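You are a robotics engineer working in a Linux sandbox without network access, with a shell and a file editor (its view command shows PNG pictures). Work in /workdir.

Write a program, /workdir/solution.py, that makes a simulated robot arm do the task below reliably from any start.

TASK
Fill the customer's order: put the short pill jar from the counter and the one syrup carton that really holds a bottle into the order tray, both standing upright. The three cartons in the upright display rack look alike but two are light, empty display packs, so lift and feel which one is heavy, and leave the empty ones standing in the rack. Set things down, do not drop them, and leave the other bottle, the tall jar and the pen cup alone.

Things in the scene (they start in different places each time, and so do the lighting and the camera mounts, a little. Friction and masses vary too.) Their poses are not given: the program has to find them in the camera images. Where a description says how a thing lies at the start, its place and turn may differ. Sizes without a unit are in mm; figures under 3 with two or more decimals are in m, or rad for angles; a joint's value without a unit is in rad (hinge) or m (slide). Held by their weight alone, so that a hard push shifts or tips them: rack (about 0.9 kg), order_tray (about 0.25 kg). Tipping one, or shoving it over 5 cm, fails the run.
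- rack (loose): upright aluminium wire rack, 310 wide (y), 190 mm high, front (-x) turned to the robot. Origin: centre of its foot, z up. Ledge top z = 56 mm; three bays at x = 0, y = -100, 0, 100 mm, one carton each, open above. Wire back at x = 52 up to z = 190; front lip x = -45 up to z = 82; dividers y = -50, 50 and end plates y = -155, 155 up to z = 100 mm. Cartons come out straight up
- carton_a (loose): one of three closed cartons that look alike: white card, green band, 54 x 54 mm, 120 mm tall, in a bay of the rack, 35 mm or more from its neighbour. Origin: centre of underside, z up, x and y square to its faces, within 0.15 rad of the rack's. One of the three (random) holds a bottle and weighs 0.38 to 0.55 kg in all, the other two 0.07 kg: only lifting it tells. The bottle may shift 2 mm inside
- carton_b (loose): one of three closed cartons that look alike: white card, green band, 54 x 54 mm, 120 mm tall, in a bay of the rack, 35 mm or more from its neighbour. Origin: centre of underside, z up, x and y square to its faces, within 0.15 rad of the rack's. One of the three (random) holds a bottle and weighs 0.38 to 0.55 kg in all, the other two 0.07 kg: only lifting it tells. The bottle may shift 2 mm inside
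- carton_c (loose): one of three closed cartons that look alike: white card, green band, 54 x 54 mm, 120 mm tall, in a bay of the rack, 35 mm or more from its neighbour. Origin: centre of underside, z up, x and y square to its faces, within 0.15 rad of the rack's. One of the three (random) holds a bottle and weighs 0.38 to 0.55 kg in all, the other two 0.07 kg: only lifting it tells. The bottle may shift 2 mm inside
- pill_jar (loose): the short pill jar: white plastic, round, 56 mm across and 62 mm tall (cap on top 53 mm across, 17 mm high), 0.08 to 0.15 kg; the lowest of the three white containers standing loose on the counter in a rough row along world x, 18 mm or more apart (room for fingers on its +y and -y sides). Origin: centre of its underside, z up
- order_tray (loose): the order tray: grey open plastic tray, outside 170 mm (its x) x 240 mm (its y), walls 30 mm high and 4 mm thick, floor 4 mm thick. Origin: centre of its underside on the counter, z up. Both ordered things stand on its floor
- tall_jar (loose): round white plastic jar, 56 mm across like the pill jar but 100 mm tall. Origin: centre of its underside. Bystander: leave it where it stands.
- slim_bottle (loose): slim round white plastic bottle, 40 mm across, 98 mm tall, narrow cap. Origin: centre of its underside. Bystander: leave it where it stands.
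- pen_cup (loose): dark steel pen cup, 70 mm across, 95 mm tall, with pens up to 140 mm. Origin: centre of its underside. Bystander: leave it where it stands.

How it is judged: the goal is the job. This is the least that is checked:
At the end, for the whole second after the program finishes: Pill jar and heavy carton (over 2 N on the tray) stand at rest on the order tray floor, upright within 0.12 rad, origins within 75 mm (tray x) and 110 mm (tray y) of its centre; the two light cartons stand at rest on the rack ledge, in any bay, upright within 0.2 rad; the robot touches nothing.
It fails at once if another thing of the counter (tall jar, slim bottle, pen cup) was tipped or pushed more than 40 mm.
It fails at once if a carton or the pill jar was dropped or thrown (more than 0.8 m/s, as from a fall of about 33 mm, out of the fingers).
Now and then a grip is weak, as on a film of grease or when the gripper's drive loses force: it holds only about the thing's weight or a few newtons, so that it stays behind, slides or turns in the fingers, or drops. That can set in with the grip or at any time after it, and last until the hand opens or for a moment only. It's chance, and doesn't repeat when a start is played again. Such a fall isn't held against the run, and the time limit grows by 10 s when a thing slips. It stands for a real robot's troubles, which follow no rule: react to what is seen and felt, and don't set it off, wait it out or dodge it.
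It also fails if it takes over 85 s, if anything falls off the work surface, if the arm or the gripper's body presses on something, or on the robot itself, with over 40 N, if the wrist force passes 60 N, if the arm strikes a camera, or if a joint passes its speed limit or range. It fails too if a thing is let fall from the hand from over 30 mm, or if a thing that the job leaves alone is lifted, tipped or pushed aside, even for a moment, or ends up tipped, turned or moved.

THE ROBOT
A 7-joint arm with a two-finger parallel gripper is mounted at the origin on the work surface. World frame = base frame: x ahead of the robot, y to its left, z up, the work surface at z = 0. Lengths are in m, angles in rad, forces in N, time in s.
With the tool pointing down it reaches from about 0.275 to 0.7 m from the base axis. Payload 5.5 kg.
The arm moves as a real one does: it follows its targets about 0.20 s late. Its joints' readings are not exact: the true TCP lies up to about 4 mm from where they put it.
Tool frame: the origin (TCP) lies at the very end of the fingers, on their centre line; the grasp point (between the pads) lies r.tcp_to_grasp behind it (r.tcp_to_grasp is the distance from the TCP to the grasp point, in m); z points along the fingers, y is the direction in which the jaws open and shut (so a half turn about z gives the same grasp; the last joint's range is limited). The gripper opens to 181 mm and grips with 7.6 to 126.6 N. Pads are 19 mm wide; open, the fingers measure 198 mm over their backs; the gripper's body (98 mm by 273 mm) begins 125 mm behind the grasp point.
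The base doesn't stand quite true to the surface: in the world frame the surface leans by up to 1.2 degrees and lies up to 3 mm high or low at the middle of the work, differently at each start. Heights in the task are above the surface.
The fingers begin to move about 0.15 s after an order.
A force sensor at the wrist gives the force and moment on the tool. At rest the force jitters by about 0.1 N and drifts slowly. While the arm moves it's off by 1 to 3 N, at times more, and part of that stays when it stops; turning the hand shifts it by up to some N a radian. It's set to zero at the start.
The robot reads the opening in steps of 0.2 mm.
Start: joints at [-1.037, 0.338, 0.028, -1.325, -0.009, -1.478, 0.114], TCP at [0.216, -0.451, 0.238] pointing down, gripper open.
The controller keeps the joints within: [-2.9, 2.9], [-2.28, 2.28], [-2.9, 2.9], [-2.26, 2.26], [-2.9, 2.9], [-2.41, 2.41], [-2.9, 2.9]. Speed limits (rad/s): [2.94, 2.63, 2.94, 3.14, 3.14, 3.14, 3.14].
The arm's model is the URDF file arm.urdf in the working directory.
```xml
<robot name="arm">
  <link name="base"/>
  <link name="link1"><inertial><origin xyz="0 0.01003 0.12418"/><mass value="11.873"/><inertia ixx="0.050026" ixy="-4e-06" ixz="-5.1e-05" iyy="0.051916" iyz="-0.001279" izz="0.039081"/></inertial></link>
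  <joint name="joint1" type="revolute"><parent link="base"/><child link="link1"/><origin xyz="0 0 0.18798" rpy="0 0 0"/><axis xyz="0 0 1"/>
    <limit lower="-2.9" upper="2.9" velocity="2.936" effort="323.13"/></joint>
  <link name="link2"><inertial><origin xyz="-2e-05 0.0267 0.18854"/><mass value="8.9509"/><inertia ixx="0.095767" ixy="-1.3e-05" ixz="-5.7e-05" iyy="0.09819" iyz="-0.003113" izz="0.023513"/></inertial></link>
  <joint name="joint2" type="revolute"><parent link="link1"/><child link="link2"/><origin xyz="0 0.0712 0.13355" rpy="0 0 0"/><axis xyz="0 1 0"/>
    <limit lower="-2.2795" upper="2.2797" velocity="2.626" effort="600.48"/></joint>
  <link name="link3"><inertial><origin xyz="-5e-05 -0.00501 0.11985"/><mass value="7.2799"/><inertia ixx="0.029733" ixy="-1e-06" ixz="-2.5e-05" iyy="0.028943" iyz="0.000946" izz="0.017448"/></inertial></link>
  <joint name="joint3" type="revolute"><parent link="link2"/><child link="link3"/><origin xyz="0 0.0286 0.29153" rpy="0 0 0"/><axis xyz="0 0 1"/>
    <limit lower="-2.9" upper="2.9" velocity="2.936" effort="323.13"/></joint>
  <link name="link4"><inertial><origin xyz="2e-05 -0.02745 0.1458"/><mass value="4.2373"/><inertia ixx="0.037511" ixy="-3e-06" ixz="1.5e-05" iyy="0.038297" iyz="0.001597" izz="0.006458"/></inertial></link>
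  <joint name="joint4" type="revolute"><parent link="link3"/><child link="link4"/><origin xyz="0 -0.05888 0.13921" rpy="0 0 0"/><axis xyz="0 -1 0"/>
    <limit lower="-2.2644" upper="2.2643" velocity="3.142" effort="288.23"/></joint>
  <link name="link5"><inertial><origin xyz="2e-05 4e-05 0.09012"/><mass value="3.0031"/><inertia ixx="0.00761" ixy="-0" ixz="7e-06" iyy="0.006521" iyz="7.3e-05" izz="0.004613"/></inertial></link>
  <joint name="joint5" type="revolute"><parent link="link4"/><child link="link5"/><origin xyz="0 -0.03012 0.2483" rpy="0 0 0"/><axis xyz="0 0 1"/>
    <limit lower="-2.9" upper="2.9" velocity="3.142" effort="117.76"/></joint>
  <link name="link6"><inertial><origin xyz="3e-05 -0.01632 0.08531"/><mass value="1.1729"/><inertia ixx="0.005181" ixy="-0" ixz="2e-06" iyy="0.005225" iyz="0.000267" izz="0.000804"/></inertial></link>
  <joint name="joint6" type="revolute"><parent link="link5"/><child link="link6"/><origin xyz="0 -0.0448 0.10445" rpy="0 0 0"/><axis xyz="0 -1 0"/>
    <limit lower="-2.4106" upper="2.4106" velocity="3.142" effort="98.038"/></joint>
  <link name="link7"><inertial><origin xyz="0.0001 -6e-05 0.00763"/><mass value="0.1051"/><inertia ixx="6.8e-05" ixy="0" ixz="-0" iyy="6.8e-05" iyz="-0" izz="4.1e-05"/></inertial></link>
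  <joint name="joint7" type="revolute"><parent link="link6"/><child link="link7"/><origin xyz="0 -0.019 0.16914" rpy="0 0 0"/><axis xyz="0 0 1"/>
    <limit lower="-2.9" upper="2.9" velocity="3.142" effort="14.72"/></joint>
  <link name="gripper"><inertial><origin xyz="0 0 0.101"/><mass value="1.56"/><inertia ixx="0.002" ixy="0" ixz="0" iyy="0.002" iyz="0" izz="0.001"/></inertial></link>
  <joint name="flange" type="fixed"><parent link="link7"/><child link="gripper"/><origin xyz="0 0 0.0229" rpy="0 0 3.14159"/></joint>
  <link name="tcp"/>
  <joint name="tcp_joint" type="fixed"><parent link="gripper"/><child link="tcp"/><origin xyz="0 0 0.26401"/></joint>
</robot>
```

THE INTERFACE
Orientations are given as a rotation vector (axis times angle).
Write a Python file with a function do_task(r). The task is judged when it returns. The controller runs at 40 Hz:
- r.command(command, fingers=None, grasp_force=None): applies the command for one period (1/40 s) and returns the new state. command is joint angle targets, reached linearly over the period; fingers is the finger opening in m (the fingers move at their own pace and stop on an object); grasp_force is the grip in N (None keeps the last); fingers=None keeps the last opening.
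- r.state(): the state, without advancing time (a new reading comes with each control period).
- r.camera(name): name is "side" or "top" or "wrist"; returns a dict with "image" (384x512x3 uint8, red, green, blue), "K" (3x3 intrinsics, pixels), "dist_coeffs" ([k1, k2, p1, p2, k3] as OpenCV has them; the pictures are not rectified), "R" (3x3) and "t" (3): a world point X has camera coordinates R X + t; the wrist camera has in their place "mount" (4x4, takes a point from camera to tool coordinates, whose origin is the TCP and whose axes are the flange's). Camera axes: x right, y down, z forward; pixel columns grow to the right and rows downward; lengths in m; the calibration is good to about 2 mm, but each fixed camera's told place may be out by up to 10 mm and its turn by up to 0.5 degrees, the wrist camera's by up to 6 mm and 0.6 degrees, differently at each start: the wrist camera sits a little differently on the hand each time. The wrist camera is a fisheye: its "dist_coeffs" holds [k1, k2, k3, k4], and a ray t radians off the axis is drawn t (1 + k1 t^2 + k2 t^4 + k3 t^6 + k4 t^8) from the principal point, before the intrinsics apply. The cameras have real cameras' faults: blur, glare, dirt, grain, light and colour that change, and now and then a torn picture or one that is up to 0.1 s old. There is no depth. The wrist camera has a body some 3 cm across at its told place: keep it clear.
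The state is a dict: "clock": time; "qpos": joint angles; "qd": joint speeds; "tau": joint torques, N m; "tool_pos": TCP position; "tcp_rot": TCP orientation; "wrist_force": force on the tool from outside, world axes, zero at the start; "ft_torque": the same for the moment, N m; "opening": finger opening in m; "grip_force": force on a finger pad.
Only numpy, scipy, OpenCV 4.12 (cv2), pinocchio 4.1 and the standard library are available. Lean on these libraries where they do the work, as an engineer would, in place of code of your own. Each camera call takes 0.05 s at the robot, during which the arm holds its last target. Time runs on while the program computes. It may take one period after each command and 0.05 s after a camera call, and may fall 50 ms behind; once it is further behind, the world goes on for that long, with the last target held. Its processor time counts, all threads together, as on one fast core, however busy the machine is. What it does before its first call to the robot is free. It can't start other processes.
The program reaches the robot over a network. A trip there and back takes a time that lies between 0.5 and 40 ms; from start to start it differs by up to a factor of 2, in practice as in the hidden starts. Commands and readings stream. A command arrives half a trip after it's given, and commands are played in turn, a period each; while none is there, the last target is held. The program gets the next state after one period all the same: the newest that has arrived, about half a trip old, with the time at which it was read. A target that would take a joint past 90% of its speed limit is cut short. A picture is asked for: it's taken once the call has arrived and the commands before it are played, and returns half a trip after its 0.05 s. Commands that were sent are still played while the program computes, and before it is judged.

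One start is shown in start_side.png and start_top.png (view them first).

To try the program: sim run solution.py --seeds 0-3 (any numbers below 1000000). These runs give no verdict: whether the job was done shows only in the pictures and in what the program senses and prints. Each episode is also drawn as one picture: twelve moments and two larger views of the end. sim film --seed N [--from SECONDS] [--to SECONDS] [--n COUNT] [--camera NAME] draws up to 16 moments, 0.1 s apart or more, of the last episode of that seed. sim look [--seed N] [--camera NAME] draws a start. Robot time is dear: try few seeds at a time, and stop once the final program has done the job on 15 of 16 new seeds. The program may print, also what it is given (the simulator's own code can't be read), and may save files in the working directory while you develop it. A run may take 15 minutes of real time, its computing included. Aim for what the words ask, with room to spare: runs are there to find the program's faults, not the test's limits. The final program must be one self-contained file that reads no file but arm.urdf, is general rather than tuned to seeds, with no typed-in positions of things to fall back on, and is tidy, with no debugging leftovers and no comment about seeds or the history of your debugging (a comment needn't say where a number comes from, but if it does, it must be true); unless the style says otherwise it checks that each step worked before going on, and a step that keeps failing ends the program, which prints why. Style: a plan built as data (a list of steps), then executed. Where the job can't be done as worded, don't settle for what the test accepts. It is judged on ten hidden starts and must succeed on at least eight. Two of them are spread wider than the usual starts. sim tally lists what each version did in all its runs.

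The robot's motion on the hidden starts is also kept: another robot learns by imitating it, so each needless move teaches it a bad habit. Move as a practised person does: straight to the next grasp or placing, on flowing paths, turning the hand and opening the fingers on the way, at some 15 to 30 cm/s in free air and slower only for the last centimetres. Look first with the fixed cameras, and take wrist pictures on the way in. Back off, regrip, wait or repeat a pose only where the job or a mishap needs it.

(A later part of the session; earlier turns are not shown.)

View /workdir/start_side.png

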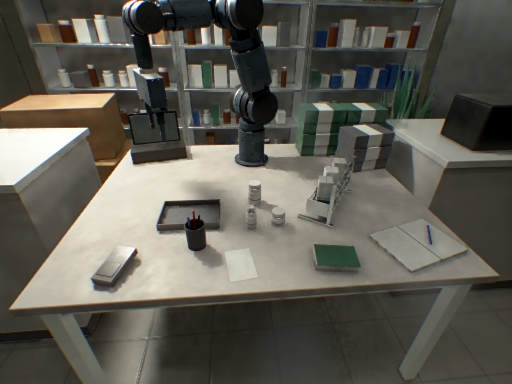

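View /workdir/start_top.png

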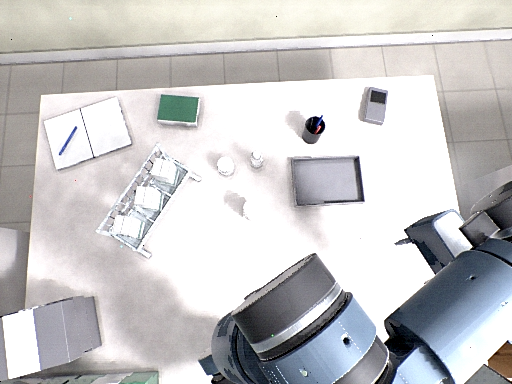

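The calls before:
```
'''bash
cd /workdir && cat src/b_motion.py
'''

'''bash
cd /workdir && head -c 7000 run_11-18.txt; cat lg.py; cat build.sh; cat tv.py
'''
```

```text
# ---------------------------------------------------------------- motion

def tool_pose(p):
    """The tool's transform from x, y, z, yaw, pitch, roll; with no pitch and roll it points down."""
    T = pose(*p[:3])
    T[:3, :3] = pin.rpy.rpyToMatrix(p[5], p[4], p[3])
    return T @ FLIP


def tool_vector(T):
    """The inverse of tool_pose, with the yaw within a half turn of the direction away from the robot."""
    roll, pitch, yaw = pin.rpy.matrixToRpy((T @ FLIP)[:3, :3])
    outward = np.arctan2(T[1, 3], T[0, 3])
    return np.r_[T[:3, 3], outward + wrapped(yaw - outward), pitch, roll]


def clearance(prisms, poses, points):
    """The least room left around tool points, at each tool pose and on the way straight down to it."""
    cloud = placed(poses, points)
    centre = cloud[..., :2].mean((0, 1))
    distance = np.hypot(*(prisms[:, :2] - centre).T) - np.hypot(*prisms[:, 3:5].T) - prisms[:, 5]
    near = prisms[distance < np.linalg.norm(cloud[..., :2] - centre, axis=-1).max() + 0.03]
    return np.minimum(np.maximum(*gaps(near, cloud)).min((0, 2), initial=1.0), 2 * cloud[..., 2].min(1))


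def upper_hull(points):
    hull = []
    for x, y in points:
        while len(hull) > 1:
            (x0, y0), (x1, y1) = hull[-2:]
            if (y1 - y0) * (x - x0) > (y - y0) * (x1 - x0) + 1e-9:
                break
            hull.pop()
        hull.append((x, y))
    return hull


class Arm:
    """Streams joint targets. A guide point runs along straight legs, and a filter rounds its corners."""

    KERNEL = np.bartlett(17)[1:-1] / np.bartlett(17).sum()

    def __init__(self, r):
        self.r, self.data, self.tcp = r, MODEL.createData(), MODEL.getFrameId("tcp")
        self.state = r.state()
        self.q = np.array(self.state["qpos"])
        self.fingers, self.squeeze, self.behind = self.state["opening"], None, False
        self.forces = collections.deque([self.state["wrist_force"]], maxlen=40)
        self.halt()

    def measured(self):
        return twist(np.r_[self.state["tool_pos"], self.state["tcp_rot"]])

    def spin(self):
        """The hand's speed and turning rate along its own axes."""
        return pin.computeFrameJacobian(MODEL, self.data, self.state["qpos"], self.tcp, pin.LOCAL) @ self.state["qd"]

    def force(self, periods):
        return np.mean(list(self.forces)[-periods:], 0)

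    def lag(self):
        """How far the hand is behind the guide point."""
        return np.linalg.norm(self.guide[:3] - self.state["tool_pos"])

    def halt(self, at=None):
        """Drop the rest of the motion and stay at a tool vector, by default where the hand is now."""
        self.guide = tool_vector(self.measured()) if at is None else at
        self.trail = collections.deque([self.guide] * len(self.KERNEL), maxlen=len(self.KERNEL))

    def coast(self):
        """Stop at the last target sent, but go no lower."""
        target = self.KERNEL @ np.array(self.trail)
        target[2] = max(target[2], self.state["tool_pos"][2])
        self.halt(target)

    def solve(self, q, target):
        """Inverse kinematics from q with the spare joint at zero. At the end of the elbow's travel the tool leans
        instead. Returns the joint angles and the error left."""
        q, weights = q.copy(), np.array([1, 1, 1, 0.06, 0.06, 0.06])
        q[2] *= 0.9
        for _ in range(4):
            J = pin.computeFrameJacobian(MODEL, self.data, q, self.tcp, pin.LOCAL_WORLD_ALIGNED) * weights[:, None]
            T = pin.updateFramePlacement(MODEL, self.data, self.tcp)
            error = np.r_[target[:3, 3] - T.translation, pin.log3(target[:3, :3] @ T.rotation.T)]
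            J[:, 2] = 0
            step = np.linalg.solve(J.T @ J + 1e-6 * np.eye(7), J.T @ (weights * error))
            bend = np.clip(q[3] + step[3], -2.2, -0.36) - q[3]
            if abs(bend - step[3]) > 1e-9:
                rest, J[:, 3] = weights * error - bend * J[:, 3], 0
                step = np.linalg.solve(J.T @ J + 1e-6 * np.eye(7), J.T @ rest) + bend * np.eye(7)[3]
            q = np.clip(q + step, MODEL.lowerPositionLimit + 0.05, MODEL.upperPositionLimit - 0.05)
        return q, np.linalg.norm(error)

    def can_reach(self, target):
        """Whether the arm gets to a tool pose, and nearly so a little above it, with its wrist neither straight
        nor folded on the way."""
        q, end = self.q, tool_vector(target)
        for p in np.linspace(self.guide, end + (0, 0, 0.06, 0, 0, 0), 8)[1:]:
            q, lean = self.solve(q, tool_pose(p))
            if not 0.3 < -q[5] < 2.2:
                return False
        return lean < 0.03 and self.solve(q, target)[1] < 0.002

    def tick(self):
        """One period. If the joints cannot keep up with the path, the path waits for them."""
        if not self.behind:
            self.trail.append(self.guide)
        step = self.solve(self.q, tool_pose(self.KERNEL @ np.array(self.trail)))[0] - self.q
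        excess = np.abs(step).max() / (JOINT_RATE * DT)
        self.q, self.behind = self.q + step / max(excess, 1), excess > 1.5
        self.state = self.r.command(self.q, self.fingers, self.squeeze)
        self.forces.append(self.state["wrist_force"])

    def advance(self, target, speed):
        """One period towards a tool pose. Returns whether the guide point is there."""
        way = tool_vector(target) - self.guide
        periods = max(np.linalg.norm(way[:3]) / speed, np.abs(way[3:]).max() / TURN_RATE) / DT
        if self.behind:
            periods = np.inf
        self.guide = self.guide + way / max(periods, 1)
        self.tick()
        return periods <= 1

    def settle(self, within):
        """Wait until the hand has come this near to the guide point."""
        self.wait(1.2, lambda: self.lag() < within and np.linalg.norm((self.trail[2] - self.guide)[:3]) < within / 4)

    def wait(self, limit, done=lambda: False):
        for _ in range(round(limit / DT)):
            if done():
                break
            self.tick()


# ---------------------------------------------------------------- the job

Grip = collections.namedtuple("Grip", "width squeeze depths room")      # depths of the fingertips below the top
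GRIPS = {**dict.fromkeys(CARTONS, Grip(0.054, 25.0, (0.058, 0.045), 0.012)),
         PILL_JAR: Grip(0.056, 18.0, (0.044, 0.035, 0.026), 0.018)}


class Job:
    """The actions and conditions that the plan's steps name. Tool poses are in the counter's frame, and a
    goal is a function that gives one, `up` higher, since each picture may shift it."""

    def __init__(self, r):
        self.r, self.arm = r, Arm(r)
        self.scene = None
        self.held = None             # the item between the fingers
        self.taken_from = None       # the tool's pose when it closed on that item
        self.slid = 0.0              # how far the item has slid since
        self.opening = self.arm.fingers      # at which the fingers came around it
        self.width = 0.0             # at which they closed on it
        self.empty_force = np.zeros(3)
        self.weights, self.left_at = {}, {}

    # Conditions

    def always(self, item):
        return True

    def heavy(self):
        return next((name for name in CARTONS if self.weights.get(name, 0) >= HEAVY), None)

    def wanted(self, item):
        """Whether the item is, or may be, part of the order and is not in the tray yet."""
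        if item in CARTONS and item != self.heavy():
            return not self.heavy() and item not in self.weights
        return not self.scene.in_tray(item)

    def holding_wanted(self, item):
        return self.held == item and self.wanted(item)

    def holding_empty(self, item):
        return self.held == item and not self.wanted(item)

    def first_time_at_rack(self, item):
        return len(self.scene.views) > 2

    # Sensing

    def to_robot(self, T):
        return self.scene.where("counter", "arm") @ T

    def guided(self):
        return self.scene.where("arm", "counter") @ tool_pose(self.arm.guide)

    def actual(self):
        return self.scene.where("arm", "counter") @ self.arm.measured()

    def fixed_view(self, camera, count):
        return View(camera, [self.r.camera(camera) for _ in range(count)])

    def look(self, *names):
        """Take a wrist picture and fit the named things to it. Returns the view and the fits' qualities."""
        shot = self.r.camera("wrist")
        self.arm.state = self.r.state()
        view = self.scene.wrist_view(shot, self.arm.state, self.arm.spin(), names)
        quality = {name: self.scene.fuse(view, name) for name in names}
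        print("   look %.2f" % self.arm.state["clock"], {k: round(float(v), 2) for k, v in quality.items()})
        return view, quality

    def sight(self, item):
        """Fix the item's place from the wrist camera, on the way in."""
        self.scene.loosen(item, (0.001, 0.001, 0, 0, 0, 0))
        if self.scene.parent[item] != "ledge":
            view, quality = self.look("fingers", *dict.fromkeys((item, *JARS)))
            for name in ("rack", "tray") if quality[item] < SEEN else ():
                self.scene.fuse(view, name)
            return
        view, quality = self.look("fingers", "rack")
        if quality["rack"] >= SEEN:
            self.scene.find_in_bay([view, *self.scene.views[:2]], item)
        for name in CARTONS:
            if self.scene.parent[name] == "ledge":
                quality[name] = self.scene.fuse(view, name)
        print("   ", np.round(list(quality.values()), 2))

    def note_slide(self, distance):
        """The held item has slid down: set it straight back if it is still over its place, or else allow for it."""
        self.slid += distance
        self.scene.local[self.held] = pose(*-distance * self.actual()[2, :3]) @ self.scene.local[self.held]
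        message = f"the {self.held} slid {1000 * distance:.0f} mm in the fingers"
        if self.over_origin():
            raise Mishap(message)
        print(message)

    def check_carton(self):
        """Look whether the held carton has slid."""
        if not upright(self.actual() @ self.scene.local[self.held]) or self.actual()[2, 2] > -0.9:
            return
        farthest = GRIPS[self.held].depths[0] - self.slid
        if self.over_origin():
            farthest = min(farthest, (self.actual() - self.taken_from)[2, 3] + 0.004)
        slide = self.scene.carton_slide(self.look()[0], self.held, farthest)
        if slide:
            self.note_slide(slide)

    def watch(self):
        """Raise a Mishap on a knock, on losing the item, or on a failing grip while it can be set straight back."""
        arm, item = self.arm, self.held
        if np.linalg.norm(arm.force(2) - self.empty_force) > 16:
            arm.halt()
            raise Mishap("the hand met something")
        if item and arm.state["opening"] < EMPTY:
            raise Mishap(f"the {item} slipped out of the fingers")
        if item and arm.state["grip_force"] < 0.4 * arm.squeeze and self.over_origin():
            raise Mishap(f"the grip on the {item} went weak")
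        if item == PILL_JAR and arm.state["opening"] < ON_CAP < self.width and not self.slid:
            self.note_slide(np.clip(0.048 - self.scene.local[item][2, 3], 0.005, 0.03))

    def over_origin(self):
        return np.linalg.norm((self.actual() - self.taken_from)[:2, 3]) < 0.012

    # Moving

    def go(self, goal, up, speed, until=lambda: False):
        while not (self.arm.advance(self.to_robot(goal(up)), speed) or until()):
            self.watch()

    def rise(self, height):
        """Straight up, gently at first, until the fingertips are at least this high."""
        start = self.guided()
        for most, speed in ((0.01, GENTLE), (1.0, 0.2)):
            self.go(lambda up: pose(z=up) @ start, np.clip(height - start[2, 3], 0, most), speed)

    def origin(self, up=0.0):
        return pose(z=up) @ self.taken_from

    def held_points(self, up=UP * 0):
        """Points on the held item's edges, shifted by `up` in the item's frame, in the tool frame."""
        return moved(self.scene.where(self.held, "hand"), self.scene.shape[self.held].creases[::3, 0] + up)

    def route(self, start, end, opening, drop):
        """Waypoints (share of the way, height) on the straight line between two tool vectors, over all things
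        below, to `drop` or more above the end."""
        points = hand_points(opening)
        if self.held:
            points = np.r_[points, self.held_points()]
        length = np.linalg.norm((end - start)[:2])
        share = np.linspace(0, 1, int(length / 0.015 + np.abs(end - start)[3:].max() / 0.15) + 2)
        cloud = placed([tool_pose((start + s * (end - start)) * (1, 1, 0, 1, 1, 1)) for s in share], points)
        beside, above = gaps(self.scene.prisms(), cloud)
        first, last = (np.clip(beside[:, [i]] - 0.002, 0.004, 0.012) for i in (0, -1))
        gone = 0.3 * length * share[:, None]
        margin = np.minimum(np.minimum(first + gone, last + gone[::-1]), 0.03)
        over = 0.04 if self.held else 0.028
        height = np.where(beside < margin, over - above, 0).max((0, 2))
        height = ndimage.maximum_filter1d(np.maximum(height, over - cloud[..., 2].min(1)), 3)
        height[0], height[-1] = max(height[0], start[2]), max(height[-1], end[2] + drop)
        return upper_hull(zip(share, height))

    def travel(self, goal, opening, drop, looks=()):
        """Up, over and to a place above the goal. `looks` are (distance left, action) for the way, farthest first."""
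        start, looks, slid = tool_vector(self.guided()), list(looks), self.slid
        for share, height in self.route(start, tool_vector(goal()), opening, drop):
            there = False
            while not there:
                end = tool_vector(goal())
                point = start + share * (end - start)
                point[2] = height + self.slid - slid
                if share:
                    speed = min(FAST, 0.12 + 1.6 * np.linalg.norm(self.guided()[:2, 3] - end[:2]))
                else:
                    speed = min(0.2, GENTLE + 6 * (self.guided()[2, 3] - start[2]))
                there = self.arm.advance(self.to_robot(tool_pose(point)), speed)
                self.watch()
                if share and not self.held:
                    self.arm.fingers = opening
                if share and looks and np.linalg.norm(self.actual()[:2, 3] - end[:2]) < looks[0][0]:
                    looks.pop(0)[1]()

    def line_up(self, item, goal, mouth):
        """Take a last look on the way down; hold above the item, `mouth` over the goal, while its place is unsure."""
        allowed = max((self.opening - GRIPS[item].width) / 6, 0.0025)
        self.go(goal, mouth + 0.024, 0.1)
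        for _ in range(3):
            before = tool_vector(self.to_robot(goal()))
            self.sight(item)
            change = tool_vector(self.to_robot(goal())) - before
            self.go(goal, mouth + 0.012, 0.1)
            print("   doubt %.4f" % self.scene.doubt(item), change.round(4))
< truncated lines 323-333 >
...ward - 1.0, 0)
        for i in np.argsort(costs + 12 * np.maximum(1 - room / plenty, 0) ** 2):
            if room[i] > 0.001 and self.arm.can_reach(self.to_robot(poses[i])):
                return i, room[i]
        return None, 0.0

    def plan_grasp(self, item):
        """The tool's pose in the item's frame, and the opening to come in with. A lying item is taken with
        the hand leaning towards its top, so that it can be stood up, or failing that from straight above."""
        shape, grip, T = self.scene.shape[item], GRIPS[item], self.scene.where(item, "counter")
        turns = np.arange(4) * np.pi / 2 if shape is CARTON or not upright(T) else np.arange(32) * np.pi / 16
        if upright(T):
            options = grid(turns, (0, -0.22, 0.22, -0.42, 0.42), grip.depths)
        else:
            options = grid(turns, np.outer((-1, 1), (0.55, 0.75, 0.95, 1.15, np.pi / 2)).ravel(), grip.depths[:1])
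        grasps = np.array([pose(z=shape.top - depth + 0.012) @ tool_pose((0, 0, 0, turn, pitch, 0)) @ pose(z=0.012)
                           for turn, pitch, depth in options])
        poses = T @ grasps
        outward = (poses[:, :2, 0] * poses[:, :2, 3]).sum(1) > -0.15
        usable = (poses[:, 2, 2] < -0.45) & (np.abs(poses[:, 2, 1]) < 0.3) & (outward | (not upright(T)))
        options, grasps, poses = options[usable], grasps[usable], poses[usable]
        costs = 6 * np.abs(np.abs(options[:, 1]) - (0 if upright(T) else 0.75)) + 60 * (grip.depths[0] - options[:, 2])
        for spare in (0.024, 0.017, 0.011):
            best, room = self.choose(poses, hand_points(grip.width + spare), costs, grip.room, [item])
            if room > spare / 3:
                break
        if best is None:
            raise Mishap(f"the hand cannot get at the {item}")
        print("   grasp", item, options[best].round(2), spare, "room %.4f" % room)
        return grasps[best], grip.width + spare

    def plan_placing(self, item):
        """The item's pose in the tray: the jar at the end nearer to where it stood, the carton at the other."""
        side = np.sign(self.scene.where("tall jar", "tray")[1, 3]) * (0.045 if item == PILL_JAR else -0.06)
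        options = grid((-0.025, 0, 0.025), side * np.array([1, 0.6, -1]), np.arange(16) * np.pi / 8)
        spots = np.array([pose(x, y, TRAY_FLOOR, turn) for x, y, turn in options])
        poses = self.scene.where("tray", "counter") @ spots @ self.scene.where("hand", item)
        costs = 10 * np.abs(options[:, 0]) + 15 * np.abs(options[:, 1] - side)
        best, room = self.choose(poses, np.r_[hand_points(0.08), self.held_points(0.025 * UP)], costs, 0.018)
        if best is None:
            raise Mishap(f"there is no room for the {item} in the tray")
        print("   place", options[best].round(3), "room %.4f" % room)
        return spots[best]

    def plan_turning(self, item):
        """A pose in the tray for an item that is held lying, from which a leaning hand can stand it up."""
        shape, tray = self.scene.shape[item], self.scene.where("tray", "counter")
        options = grid((-0.03, 0, 0.03), (-0.04, 0, 0.04), np.arange(16) * np.pi / 8)
        flat = self.taken_from @ self.scene.local[item]
        roll = round(np.arctan2(flat[2, 1], -flat[2, 0]) / (np.pi / 2)) * np.pi / 2
        flat = pose(z=TRAY_FLOOR) @ lying(shape) @ pose(yaw=roll)
        spots = np.array([pose(x, y, 0, turn) @ flat for x, y, turn in options])
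        poses = tray @ spots @ self.scene.where("hand", item)
        leaning = tray @ np.array([pose(x, y, 0, turn) for x, y, turn in options]) @ tool_pose((0, 0, 0.024, 0, 0.7, 0))
        outward = (tray @ spots)[:, :2, 2] @ tray[:2, 3] / np.linalg.norm(tray[:2, 3])
        costs = 8 * np.abs(outward + 0.3) + 10 * (clearance(self.scene.prisms(), leaning, hand_points(0.08)) < 0.008)
        best, _ = self.choose(poses, np.r_[hand_points(0.08), self.held_points(0.02 * flat[2, :3])], costs, 0.012)
        if best is None:
            raise Mishap(f"there is no room to turn the {item}")
        return spots[best]

    def set_down(self, goal, doubt, speed=BRISK):
        """Lower the held item until it is felt to stand, at most `doubt` from the goal's height, and let go.
        The grip is eased first: the arm is stiff, and so the item slides before it is pressed hard."""
        arm, item = self.arm, self.held
        arm.squeeze = 11.0 if item == self.heavy() else 8.0
        level = arm.force(16)[2]
        while True:
            height = (self.guided() - goal())[2, 3]
            there = arm.advance(self.to_robot(goal(max(height - 0.01, -doubt - self.slid))),
                                np.clip(4 * (height - doubt), CREEP, speed))
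            near = (self.actual() - goal())[2, 3] < 0.015
            if arm.force(2)[2] > level + (3 if near else 8) or there and arm.lag() < 0.002:
                break
            if arm.state["opening"] < EMPTY:
                raise Mishap(f"the {item} slipped out of the fingers")
        arm.halt()
        print("   touch %.2f" % arm.state["clock"], (self.actual() - goal())[:3, 3].round(4), arm.force(1).round(1))
        self.let_go()
        arm.wait(1, lambda: arm.state["opening"] > GRIPS[item].width + 0.003)
        if arm.state["opening"] < GRIPS[item].width + 0.003:
            raise Mishap("the fingers did not open")

    def let_go(self):
        """Open the fingers and note that the item stands on what is below it."""
        scene, arm, item = self.scene, self.arm, self.held
        T = self.actual() @ scene.where(item, "hand")
        self.left_at[item] = T[:3, 3]
        x, y, _ = moved(scene.where("counter", "ledge"), T[:3, 3])
        on_ledge = item in CARTONS and np.hypot(x, y - BAYS[item]) < 0.03
        parent = "ledge" if on_ledge else "counter"
        T = scene.where("counter", parent) @ T
        if upright(T):
            T = pose(*T[:2, 3], 0, yaw_of(T))
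        scene.put(item, parent, T, (0.002, 0.002, 0 if on_ledge else 0.003, 0, 0, 0.03 * (item in CARTONS)))
        self.held, arm.fingers = None, self.opening

    # Actions

    def survey(self, item):
        counts = {"top": 3, "side": 3, "wrist": 1}
        shots = {name: [self.r.camera(name) for _ in range(count)] for name, count in counts.items()}
        self.scene = Scene(shots, self.arm.measured())
        for name, quality in self.scene.survey().items():
            if quality < SEEN:
                raise Mishap(f"the {name} is not to be seen")

    def reach(self, item):
        """Bring the open fingers around the item."""
        scene = self.scene
        grasp, self.opening = self.plan_grasp(item)

        def goal(up=0.0):
            return pose(z=up) @ scene.where(item, "counter") @ grasp

        mouth = moved(scene.where(item, "counter"), scene.shape[item].creases[:, 0])[:, 2].max() - goal()[2, 3]
        away = tool_vector(goal()) - tool_vector(self.guided())
        if np.hypot(*away[:2]) > 0.008 or np.abs(away[3:]).max() > 0.12 or self.arm.state["opening"] < self.opening - 0.02:
            far = np.hypot(*away[:2])
            looks = [(0.08, lambda: self.sight(item))] if far > 0.13 else []
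            if not self.weights and far > 0.45:
                looks[:0] = [(0.42, lambda: scene.keep(self.look("tray", "cup", *JARS)[0])),
                             (0.24, lambda: scene.keep(self.look("fingers", "rack", *JARS)[0]))]
            self.travel(goal, self.opening, mouth + 0.04, looks)
            self.line_up(item, goal, mouth)
        self.arm.fingers = self.opening
        if (self.guided() - goal())[2, 3] > 0.012:
            self.go(goal, 0.012, 0.11)
        self.go(goal, 0.0, GENTLE)
        self.arm.settle(0.005)

    def close(self, item):
        """Order the fingers shut; until they move, note the empty hand's force and the item's exact place."""
        arm, scene = self.arm, self.scene
        arm.fingers = 0.0
        arm.squeeze = GRIPS[item].squeeze * (1 if upright(scene.where(item)) else 2)
        arm.wait(0.1)
        arm.halt()
        scene.loosen(item, (0.001, 0.001, 0, 0, 0, 0))
        self.look(item)
        arm.wait(0.05)
        self.empty_force = arm.force(5)

    def confirm_jars(self, item):
        """Tell the containers apart once more, now also from the wrist pictures taken in passing."""
        quality = self.scene.find_jars(nearby=True)
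        print("   jars", quality)
        if quality < 0.3:
            self.scene.find_jars()
        del self.scene.views[2:]

    def take(self, item):
        """Check that the fingers hold the item. A carton of unknown weight is raised a little and weighed."""
        arm, scene, grip = self.arm, self.scene, GRIPS[item]
        arm.wait(0.6, lambda: arm.state["grip_force"] > 0.7 * arm.squeeze or arm.state["opening"] < EMPTY)
        if not EMPTY < arm.state["opening"] < grip.width + 0.005:
            raise Mishap(f"the fingers did not close on the {item}")
        self.taken_from, self.slid, self.width = self.actual(), 0.0, arm.state["opening"]
        inside = np.linalg.solve(self.taken_from, scene.where(item, "counter"))
        print("   inside", inside[:3, 3].round(4), arm.state["opening"])
        inside[1, 3] = 0
        scene.put(item, "hand", inside, np.zeros(6))
        self.held = item
        if item in CARTONS and item not in self.weights:
            self.go(self.origin, 0.016, GENTLE)
            arm.settle(0.004)
            arm.wait(0.15)
            weight = (self.empty_force - arm.force(8))[2]
            self.watch()
            self.check_carton()
            print(f"the {item} weighs {weight:.1f} N")
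            self.weights[item] = weight

    def put_back(self, item):
        self.set_down(self.origin, 0.002)

    def deliver(self, item):
        """Carry the held item to the tray and stand it there."""
        crosswise = abs(self.scene.local[item][2, 2]) < 0.2
        spot = self.plan_turning(item) if crosswise else self.plan_placing(item)

        def goal(up=0.0):
            return pose(z=up) @ self.scene.where("tray", "counter") @ spot @ self.scene.where("hand", item)

        far = np.linalg.norm((goal() - self.guided())[:2, 3])
        looks = [(left, self.check_carton) for left in (far - 0.02, 0.09) if item in CARTONS and far > 0.15]
        self.travel(goal, GRIPS[item].width, 0.05, looks)
        self.opening = GRIPS[item].width + 0.022
        self.set_down(goal, 0.007)
        if crosswise:
            raise Mishap(f"the {item} is turned round but has yet to be stood up")

    def expect_heavy(self, item):
        if not self.heavy():
            self.weights.clear()
            raise Mishap("none of the cartons felt heavy")

    def withdraw(self, item):
        self.rise(0.15)
        self.arm.settle(0.008)

    def inspect(self, item):
        """See that the order stands in the tray and the empty cartons in the rack."""
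        ordered = (PILL_JAR, self.heavy())
        views = [self.look("fingers")[0], self.fixed_view("side", 1)]
        quality = {name: self.scene.fit(views, name) for name in (PILL_JAR, *CARTONS)}
        print("   inspect", np.round(list(quality.values()), 2))
        for name in quality:
            if name in ordered and quality[name] < SEEN:
                self.search_for(name)
            if name in ordered and not self.scene.in_tray(name):
                raise Mishap(f"the {name} does not stand in the tray")
            if name not in ordered and (quality[name] < SEEN or self.scene.parent[name] != "ledge"):
                raise Mishap(f"the {name} is not seen standing in the rack")

    # Recovery

    def search_for(self, item):
        """Find an item again from above the place where it was last let go or seen."""
        near = self.left_at.get(item, self.scene.where(item, "counter")[:3, 3])
        outward = np.arctan2(near[1], near[0])
        radius = np.clip(np.hypot(*near[:2]) - 0.05, 0.33, 0.62)
        yaw = np.clip(self.arm.guide[3], outward - 0.7, outward + 0.7)
        self.rise(0.22)
        self.go(lambda up: tool_pose((radius * np.cos(outward), radius * np.sin(outward), 0.23, yaw, 0, 0)), 0, 0.2)
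        self.arm.settle(0.002)
        views = [self.look("fingers", "tray", "rack")[0], self.fixed_view("side", 3)]
        quality = self.scene.relocate(views, item, near)
        print("   relocated", self.scene.where(item, "counter")[:3, 2:].round(3).T.tolist(), quality)
        if quality < FOUND:
            raise Mishap(f"the {item} is not to be found")

    def recover(self, item):
        """After a mishap, leave the hand empty and the item's place known."""
        arm = self.arm
        arm.coast()
        if self.held:
            arm.wait(0.6, lambda: arm.state["opening"] < EMPTY or arm.lag() < 0.003)
        if self.held and arm.state["opening"] > EMPTY:
            if not self.over_origin():
                self.travel(self.origin, self.width, 0.05)
            self.set_down(self.origin, 0.002, GENTLE)
            return
        if self.held:
            self.let_go()
        arm.fingers = self.opening
        self.search_for(item)


Step = collections.namedtuple("Step", "action item condition", defaults=(None, Job.always))


def build_plan():
    """The steps in order. One whose condition does not hold is passed over."""
    plan = [Step(Job.survey)]
    for carton in CARTONS:
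        plan += [Step(Job.reach, carton, Job.wanted),
                 Step(Job.close, carton, Job.wanted),
                 Step(Job.confirm_jars, carton, Job.first_time_at_rack),
                 Step(Job.take, carton, Job.wanted),
                 Step(Job.put_back, carton, Job.holding_empty),
                 Step(Job.deliver, carton, Job.holding_wanted)]
    return plan + [Step(Job.expect_heavy),
                   Step(Job.reach, PILL_JAR, Job.wanted),
                   Step(Job.close, PILL_JAR, Job.wanted),
                   Step(Job.take, PILL_JAR, Job.wanted),
                   Step(Job.deliver, PILL_JAR, Job.holding_wanted),
                   Step(Job.withdraw),
                   Step(Job.inspect)]


def execute(job, plan):
    """Run the plan. After a mishap, recover and go through it again: the conditions skip what is done."""
    mishaps = collections.Counter()
    steps = collections.deque(plan)
    while steps:
        step = steps.popleft()
        try:
            if step.condition(job, step.item):
                step.action(job, step.item)
        except Mishap as mishap:
            print(f"{job.arm.state['clock']:.1f} s, {step.action.__name__}: {mishap}")
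            mishaps[step.item] += 1
            if mishaps[step.item] > TRIES:
                print(f"giving up: {mishap}")
                return False
            steps = collections.deque(plan if step.action is Job.survey else plan[1:])
            if step.item:
                steps.appendleft(Step(Job.recover, step.item))
    return True


def do_task(r):
    if execute(Job(r), build_plan()):
        print("the order is filled")
```

```text
seed 11: ran (32.05 s, 0.88 s of it while the program computed)
  peaks (forces smoothed over 0.04 s; joint_speed as a share of its limit): {'wrist_N': 23.76, 'joint_speed': 0.33}
  printed:
       grasp right carton [0.   0.   0.06] 0.024 room 0.0147
       look 2.58 {'tray': 0.77, 'cup': 0.64, 'pill jar': 0.1, 'tall jar': 0.23, 'slim bottle': 0.31}
       look 3.29 {'fingers': 0.46, 'rack': 0.28, 'pill jar': 0.04, 'tall jar': 0.29, 'slim bottle': 0.18}
       look 3.95 {'fingers': 0.51, 'rack': 0.42}
        [0.51 0.42 0.71 0.58 0.52]
       look 4.33 {'fingers': 0.53, 'rack': 0.49}
        [0.53 0.49 0.51 0.51 0.59]
       doubt 0.0017 [-0.0002 -0.0015 -0.      0.0066  0.0017 -0.0005]
       look 5.69 {'right carton': 0.45}
       jars 0.37790369249404665
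       inside [-0.003  -0.0003  0.0625] 0.053807999999999995
    6.6 s, take: the grip on the right carton went weak
       touch 7.64 [ 0.     -0.0003  0.0001] [-0.1  1.5  5.8]
       grasp right carton [0.   0.   0.06] 0.024 room 0.0135
       look 8.93 {'fingers': 0.51, 'rack': 0.39}
        [0.51 0.39 0.44 0.4  0.64]
       doubt 0.0012 [ 0.0002  0.0002  0.0001  0.0043 -0.0001 -0.0008]
       look 10.27 {'right carton': 0.43}
       inside [ 0.0001 -0.001   0.0628] 0.053807999999999995
       look 11.25 {}
       slip? -0.002 0.48 vs 0.48
    the right carton weighs 0.6 N
       touch 12.35 [0.0002 0.0001 0.0001] [-0.5  3.1 10.2]
       grasp middle carton [0.   0.   0.04] 0.024 room 0.0127
       look 13.92 {'fingers': 0.57, 'rack': 0.39}
        [0.57 0.39 0.31 0.46 0.47]
       doubt 0.0014 [-0.0001  0.0009 -0.0002  0.002  -0.0004 -0.0008]
       look 15.28 {'middle carton': 0.54}
       inside [-0.0007  0.      0.0758] 0.053807999999999995
       look 16.32 {}
       slip? 0.0 0.40 vs 0.40
    the middle carton weighs 3.8 N
       place [ 0.    -0.06   0.393] room 0.0207
       look 17.40 {}
       slip? 0.0 0.41 vs 0.41
       look 19.47 {}
       slip? 0.0 0.48 vs 0.48
       touch 21.22 [ 0.0004  0.     -0.0011] [-0.6 -1.8 15.1]
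       grasp pill jar [0.   0.   0.04] 0.024 room 0.0123
       look 23.48 {'fingers': 0.58, 'pill jar': 0.37, 'tall jar': 0.24, 'slim bottle': 0.36}
       look 24.05 {'fingers': 0.57, 'pill jar': 0.31, 'tall jar': 0.28, 'slim bottle': 0.3}
       doubt 0.0011 [-0.0003  0.0034 -0.0002  0.     -0.0001 -0.    ]
       look 25.31 {'pill jar': 0.27}
       inside [ 0.0001 -0.0027  0.0193] 0.055459999999999995
       place [0.    0.045 0.   ] room 0.0169
       touch 29.18 [-0.     -0.0001  0.0002] [-0.6  3.2 14.6]
       look 30.62 {'fingers': 0.44}
       inspect [0.33 0.53 0.51 0.51]
    the order is filled
    LOG 217042729
seed 12: ran (21.81 s, 1.12 s of it while the program computed)
  peaks (forces smoothed over 0.04 s; joint_speed as a share of its limit): {'wrist_N': 23.03, 'joint_speed': 0.24}
  printed:
       grasp right carton [0.   0.   0.06] 0.024 room 0.0171
       look 2.92 {'tray': 0.73, 'cup': 0.54, 'pill jar': 0.54, 'tall jar': 0.36, 'slim bottle': 0.42}
       look 3.63 {'fingers': 0.51, 'rack': 0.38, 'pill jar': 0.69, 'tall jar': 0.36, 'slim bottle': 0.39}
       look 4.27 {'fingers': 0.49, 'rack': 0.39}
        [0.49 0.39 0.71 0.54 0.48]
       look 4.68 {'fingers': 0.53, 'rack': 0.44}
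        [0.53 0.44 0.62 0.54 0.51]
       doubt 0.0018 [ 0.0003 -0.0006 -0.0002  0.0033  0.0008  0.0002]
       look 6.11 {'right carton': 0.48}
       jars 0.4208432517965339
       inside [-0.002   0.0002  0.0625] 0.053807999999999995
       look 7.23 {}
       slip? -0.002 0.39 vs 0.39
    the right carton weighs 4.4 N
       place [ 0.   -0.06  0.  ] room 0.0250
       look 8.19 {}
       slip? -0.002 0.37 vs 0.37
       look 10.16 {}
       slip? -0.004 0.33 vs 0.33
       touch 11.63 [-0.0002 -0.0003  0.0035] [-4.6  2.7 16. ]
       grasp pill jar [0.2  0.   0.04] 0.024 room 0.0360
       look 14.07 {'fingers': 0.55, 'pill jar': 0.36, 'tall jar': 0.5, 'slim bottle': 0.0}
       look 14.37 {'fingers': 0.55, 'pill jar': 0.38, 'tall jar': 0.47, 'slim bottle': 0.0}
       doubt 0.0019 [ 0.0015  0.0007 -0.0008  0.     -0.0001 -0.0003]
       look 15.61 {'pill jar': 0.34}
       inside [-0.0011 -0.0011  0.0188] 0.055695999999999996
       place [0.    0.045 0.   ] room 0.0188
       touch 18.96 [0.0003 0.0003 0.0015] [-0.7  2.5 15.3]
       look 20.39 {'fingers': 0.42}
       inspect [0.55 0.53 0.51 0.41]
    the order is filled
    LOG 217029250
seed 13: ran (22.17 s, 1.04 s of it while the program computed)
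  peaks (forces smoothed over 0.04 s; joint_speed as a share of its limit): {'wrist_N': 22.33, 'joint_speed': 0.27}
  printed:
       grasp right carton [0.   0.   0.06] 0.024 room 0.0169
       look 3.04 {'tray': 0.7, 'cup': 0.6, 'pill jar': 0.36, 'tall jar': 0.42, 'slim bottle': 0.34}
       look 3.73 {'fingers': 0.49, 'rack': 0.42, 'pill jar': 0.5, 'tall jar': 0.35, 'slim bottle': 0.36}
       look 4.37 {'fingers': 0.52, 'rack': 0.38}
        [0.52 0.38 0.83 0.46 0.45]
       look 4.72 {'fingers': 0.53, 'rack': 0.53}
        [0.53 0.53 0.61 0.61 0.4 ]
       doubt 0.0018 [ 0.0001 -0.0003  0.0003 -0.0055 -0.0001  0.    ]
       look 6.15 {'right carton': 0.65}
       jars 0.37892080606021256
       inside [-0.0035 -0.0005  0.0625] 0.053807999999999995
       look 7.23 {}
       slip? 0.0 0.49 vs 0.49
    the right carton weighs 5.0 N
       place [ 0.    -0.06   0.393] room 0.0207
       look 8.14 {}
       slip? 0.0 0.48 vs 0.48
       look 9.91 {}
       slip? 0.0 0.47 vs 0.47
       touch 11.56 [ 0.     -0.0002  0.0006] [ 4.   5.5 18. ]
       grasp pill jar [0.2  0.   0.04] 0.024 room 0.0319
       look 14.10 {'fingers': 0.54, 'pill jar': 0.64, 'tall jar': 0.26, 'slim bottle': 0.0}
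       look 14.38 {'fingers': 0.56, 'pill jar': 0.46, 'tall jar': 0.0, 'slim bottle': 0.0}
       doubt 0.0021 [-0.0003 -0.0008 -0.0008  0.      0.0001  0.    ]
       look 15.62 {'pill jar': 0.39}
       inside [ 0.0004 -0.0001  0.0191] 0.055695999999999996
       place [0.    0.045 0.   ] room 0.0184
       touch 19.38 [0.0003 0.0002 0.0015] [0.8 1.7 6.7]
       look 20.82 {'fingers': 0.45}
       inspect [0.61 0.47 0.57 0.57]
    the order is filled
    LOG 217029658
seed 14: ran (22.67 s, 0.85 s of it while the program computed)
  peaks (forces smoothed over 0.04 s; joint_speed as a share of its limit): {'wrist_N': 22.78, 'joint_speed': 0.27}
  printed:
       grasp right carton [0.   0.   0.04] 0.024 room 0.0187
       look 3.08 {'tray': 0.55, 'cup': 0.46, 'pill jar': 0.41, 'tall jar': 0.27, 'slim bottle': 0.4}
       look 3.76 {'fingers': 0.51, 'rack': 0.34, 'pill jar': 0.43, 'tall jar': 0.29, 'slim bottle': 0.21}
       look 4.39 {'fingers': 0.57, 'rack': 0.33}
        [0.57 0.33 0.73 0.53 0.44]
       look 4.70 {'fingers': 0.57, 'rack': 0.42}
        [0.57 0.42 0.55 0.51 0.38]
       doubt 0.0018 [ 0.0003 -0.0007 -0.0004  0.0016  0.0004  0.0004]
       look 5.96 {'right carton': 0.47}
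       jars 0.3651601718394008
       inside [-0.0021 -0.0004  0.0755] 0.053807999999999995
      from tv import *
def load(tag):
    import io
    return pickle.load(open(glob.glob('logs/%s*.pkl'%tag)[0],'rb'))
def scene(sn):
    sc=S.Scene.__new__(S.Scene); sc.parent,sc.local=sn[4],sn[5]; sc.shape={}
    for k,v in sn[6].items(): s=S.Shape.__new__(S.Shape); s.__dict__=v; sc.shape[k]=s
    return sc
if __name__=='__main__':
    log,pics,sn=load(sys.argv[2])
    if sys.argv[1]=='f':
        a,b=map(float,sys.argv[3:5]); k=int(sys.argv[5]) if len(sys.argv)>5 else 1
        d=S.MODEL.createData()
        for q,f,g,s,c,*_ in [l for l in log if a<=l[3]['clock']<=b][::k]:
            S.pin.framesForwardKinematics(S.MODEL,d,q)
            print('%.3f'%s['clock'],(s['tool_pos']*1e3).round(1),'cmd z %.1f'%(d.oMf[-1].translation[2]*1e3),'F',s['wrist_force'].round(1),'M',s['ft_torque'].round(2),'w %.1f g %.1f/%s c %d'%(s['opening']*1e3,s['grip_force'],g,c*1e3))
    else:
        I=[]
        for i,(n,c,a,b) in enumerate(pics):
            last=[x for x in sn if x[0]==i and x[1]=='wrist']
            if n=='wrist' and i>6:
                v=S.View('wrist',[c]); sc=scene((last or [x for x in sn if x[0]<=i])[-1])
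                o=overlay(sc,v,c['image'],(140,400,85,255),2.4,[x[2] for x in last] or ['fingers']); cv2.putText(o,'%.2f'%b['clock'],(5,20),0,.6,(0,0,255),2); I.append(o)
        cv2.imwrite('pics/z.png',tile(I[int(sys.argv[3]) if len(sys.argv)>3 else 0:][:15],3))
python3 - <<'P'
import re
s=open('src/head.py').read()+"\n"+open('src/a_vision.py').read().replace('#SHAPES\n',open('src/shapes.py').read()+"\n")+"\n\n"+open('src/b_motion.py').read()
open('dev.py','w').write(s+open('devtail.py').read())
open('solution.py','w').write(re.sub(r'(?m)^ *print\("   .*\n','',s))
P
cat dev.py fault.py > devf.py
import os; os.environ['OMP_NUM_THREADS']=os.environ['OPENBLAS_NUM_THREADS']='1'
import pickle,glob,cv2,numpy as np,time,sys
cv2.setNumThreads(1)
import solution as S
np.set_printoptions(precision=3,suppress=True,linewidth=220)
def overlay(sc,v,img,box,f,names=None):
    x0,x1,y0,y1=box
    I=img[y0:y1,x0:x1].astype(np.float32); I=np.clip((I-I.min())/(I.max()-I.min())*255,0,255).astype(np.uint8)
    I=cv2.resize(I,None,fx=f,fy=f,interpolation=cv2.INTER_CUBIC)[...,::-1].copy()
    for n in names or sc.shape:
        if not v.fisheye and sc.parent[n]=='hand': continue
        p=sc.visible_edges(v,n)[0]; u=v.project(p)
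        col={'pill jar':(0,0,255),'tall jar':(255,0,0),'slim bottle':(0,160,0)}.get(n,(0,120,255) if 'carton' in n else (255,0,255))
        for a in u: cv2.circle(I,(int(((a.real-x0+.5)*f-.5)*16),int(((a.imag-y0+.5)*f-.5)*16)),int(min(f/4,1.3)*16),col,-1,cv2.LINE_AA,4)
    return I
def tile(I,n):
    I=I+[0*I[0]]*(-len(I)%n)
    return np.vstack([np.hstack(I[i:i+n]) for i in range(0,len(I),n)])
if __name__=='__main__':
    A=[];B=[];SC=[]
    for i,f in enumerate(sorted(glob.glob('data/p_*'))):
        d=pickle.load(open(f,'rb')); t=time.process_time()
        sc=S.Scene(d,np.eye(4)); q=sc.survey(); t=time.process_time()-t
        print(i,'%.2fs'%t,np.round(list(q.values()),2),np.array([S.yaw_of(sc.local[c]) for c in ('rack',)+S.CARTONS]).round(2),np.array([sc.local[c][:2,3] for c in ('rack','tray','cup',*S.JARS)]).round(2).tolist())
        A.append(overlay(sc,sc.views[0],d['top'][0]['image'],(70,410,80,290),1.4)); B.append(overlay(sc,sc.views[1],d['side'][0]['image'],(120,390,130,270),1.8)); SC.append(sc)
    cv2.imwrite('pics/z2.png',tile(A[-24:],4)); cv2.imwrite('pics/z3.png',tile(B[-24:],4)); pickle.dump(SC,open('sc.pkl','wb'))
```

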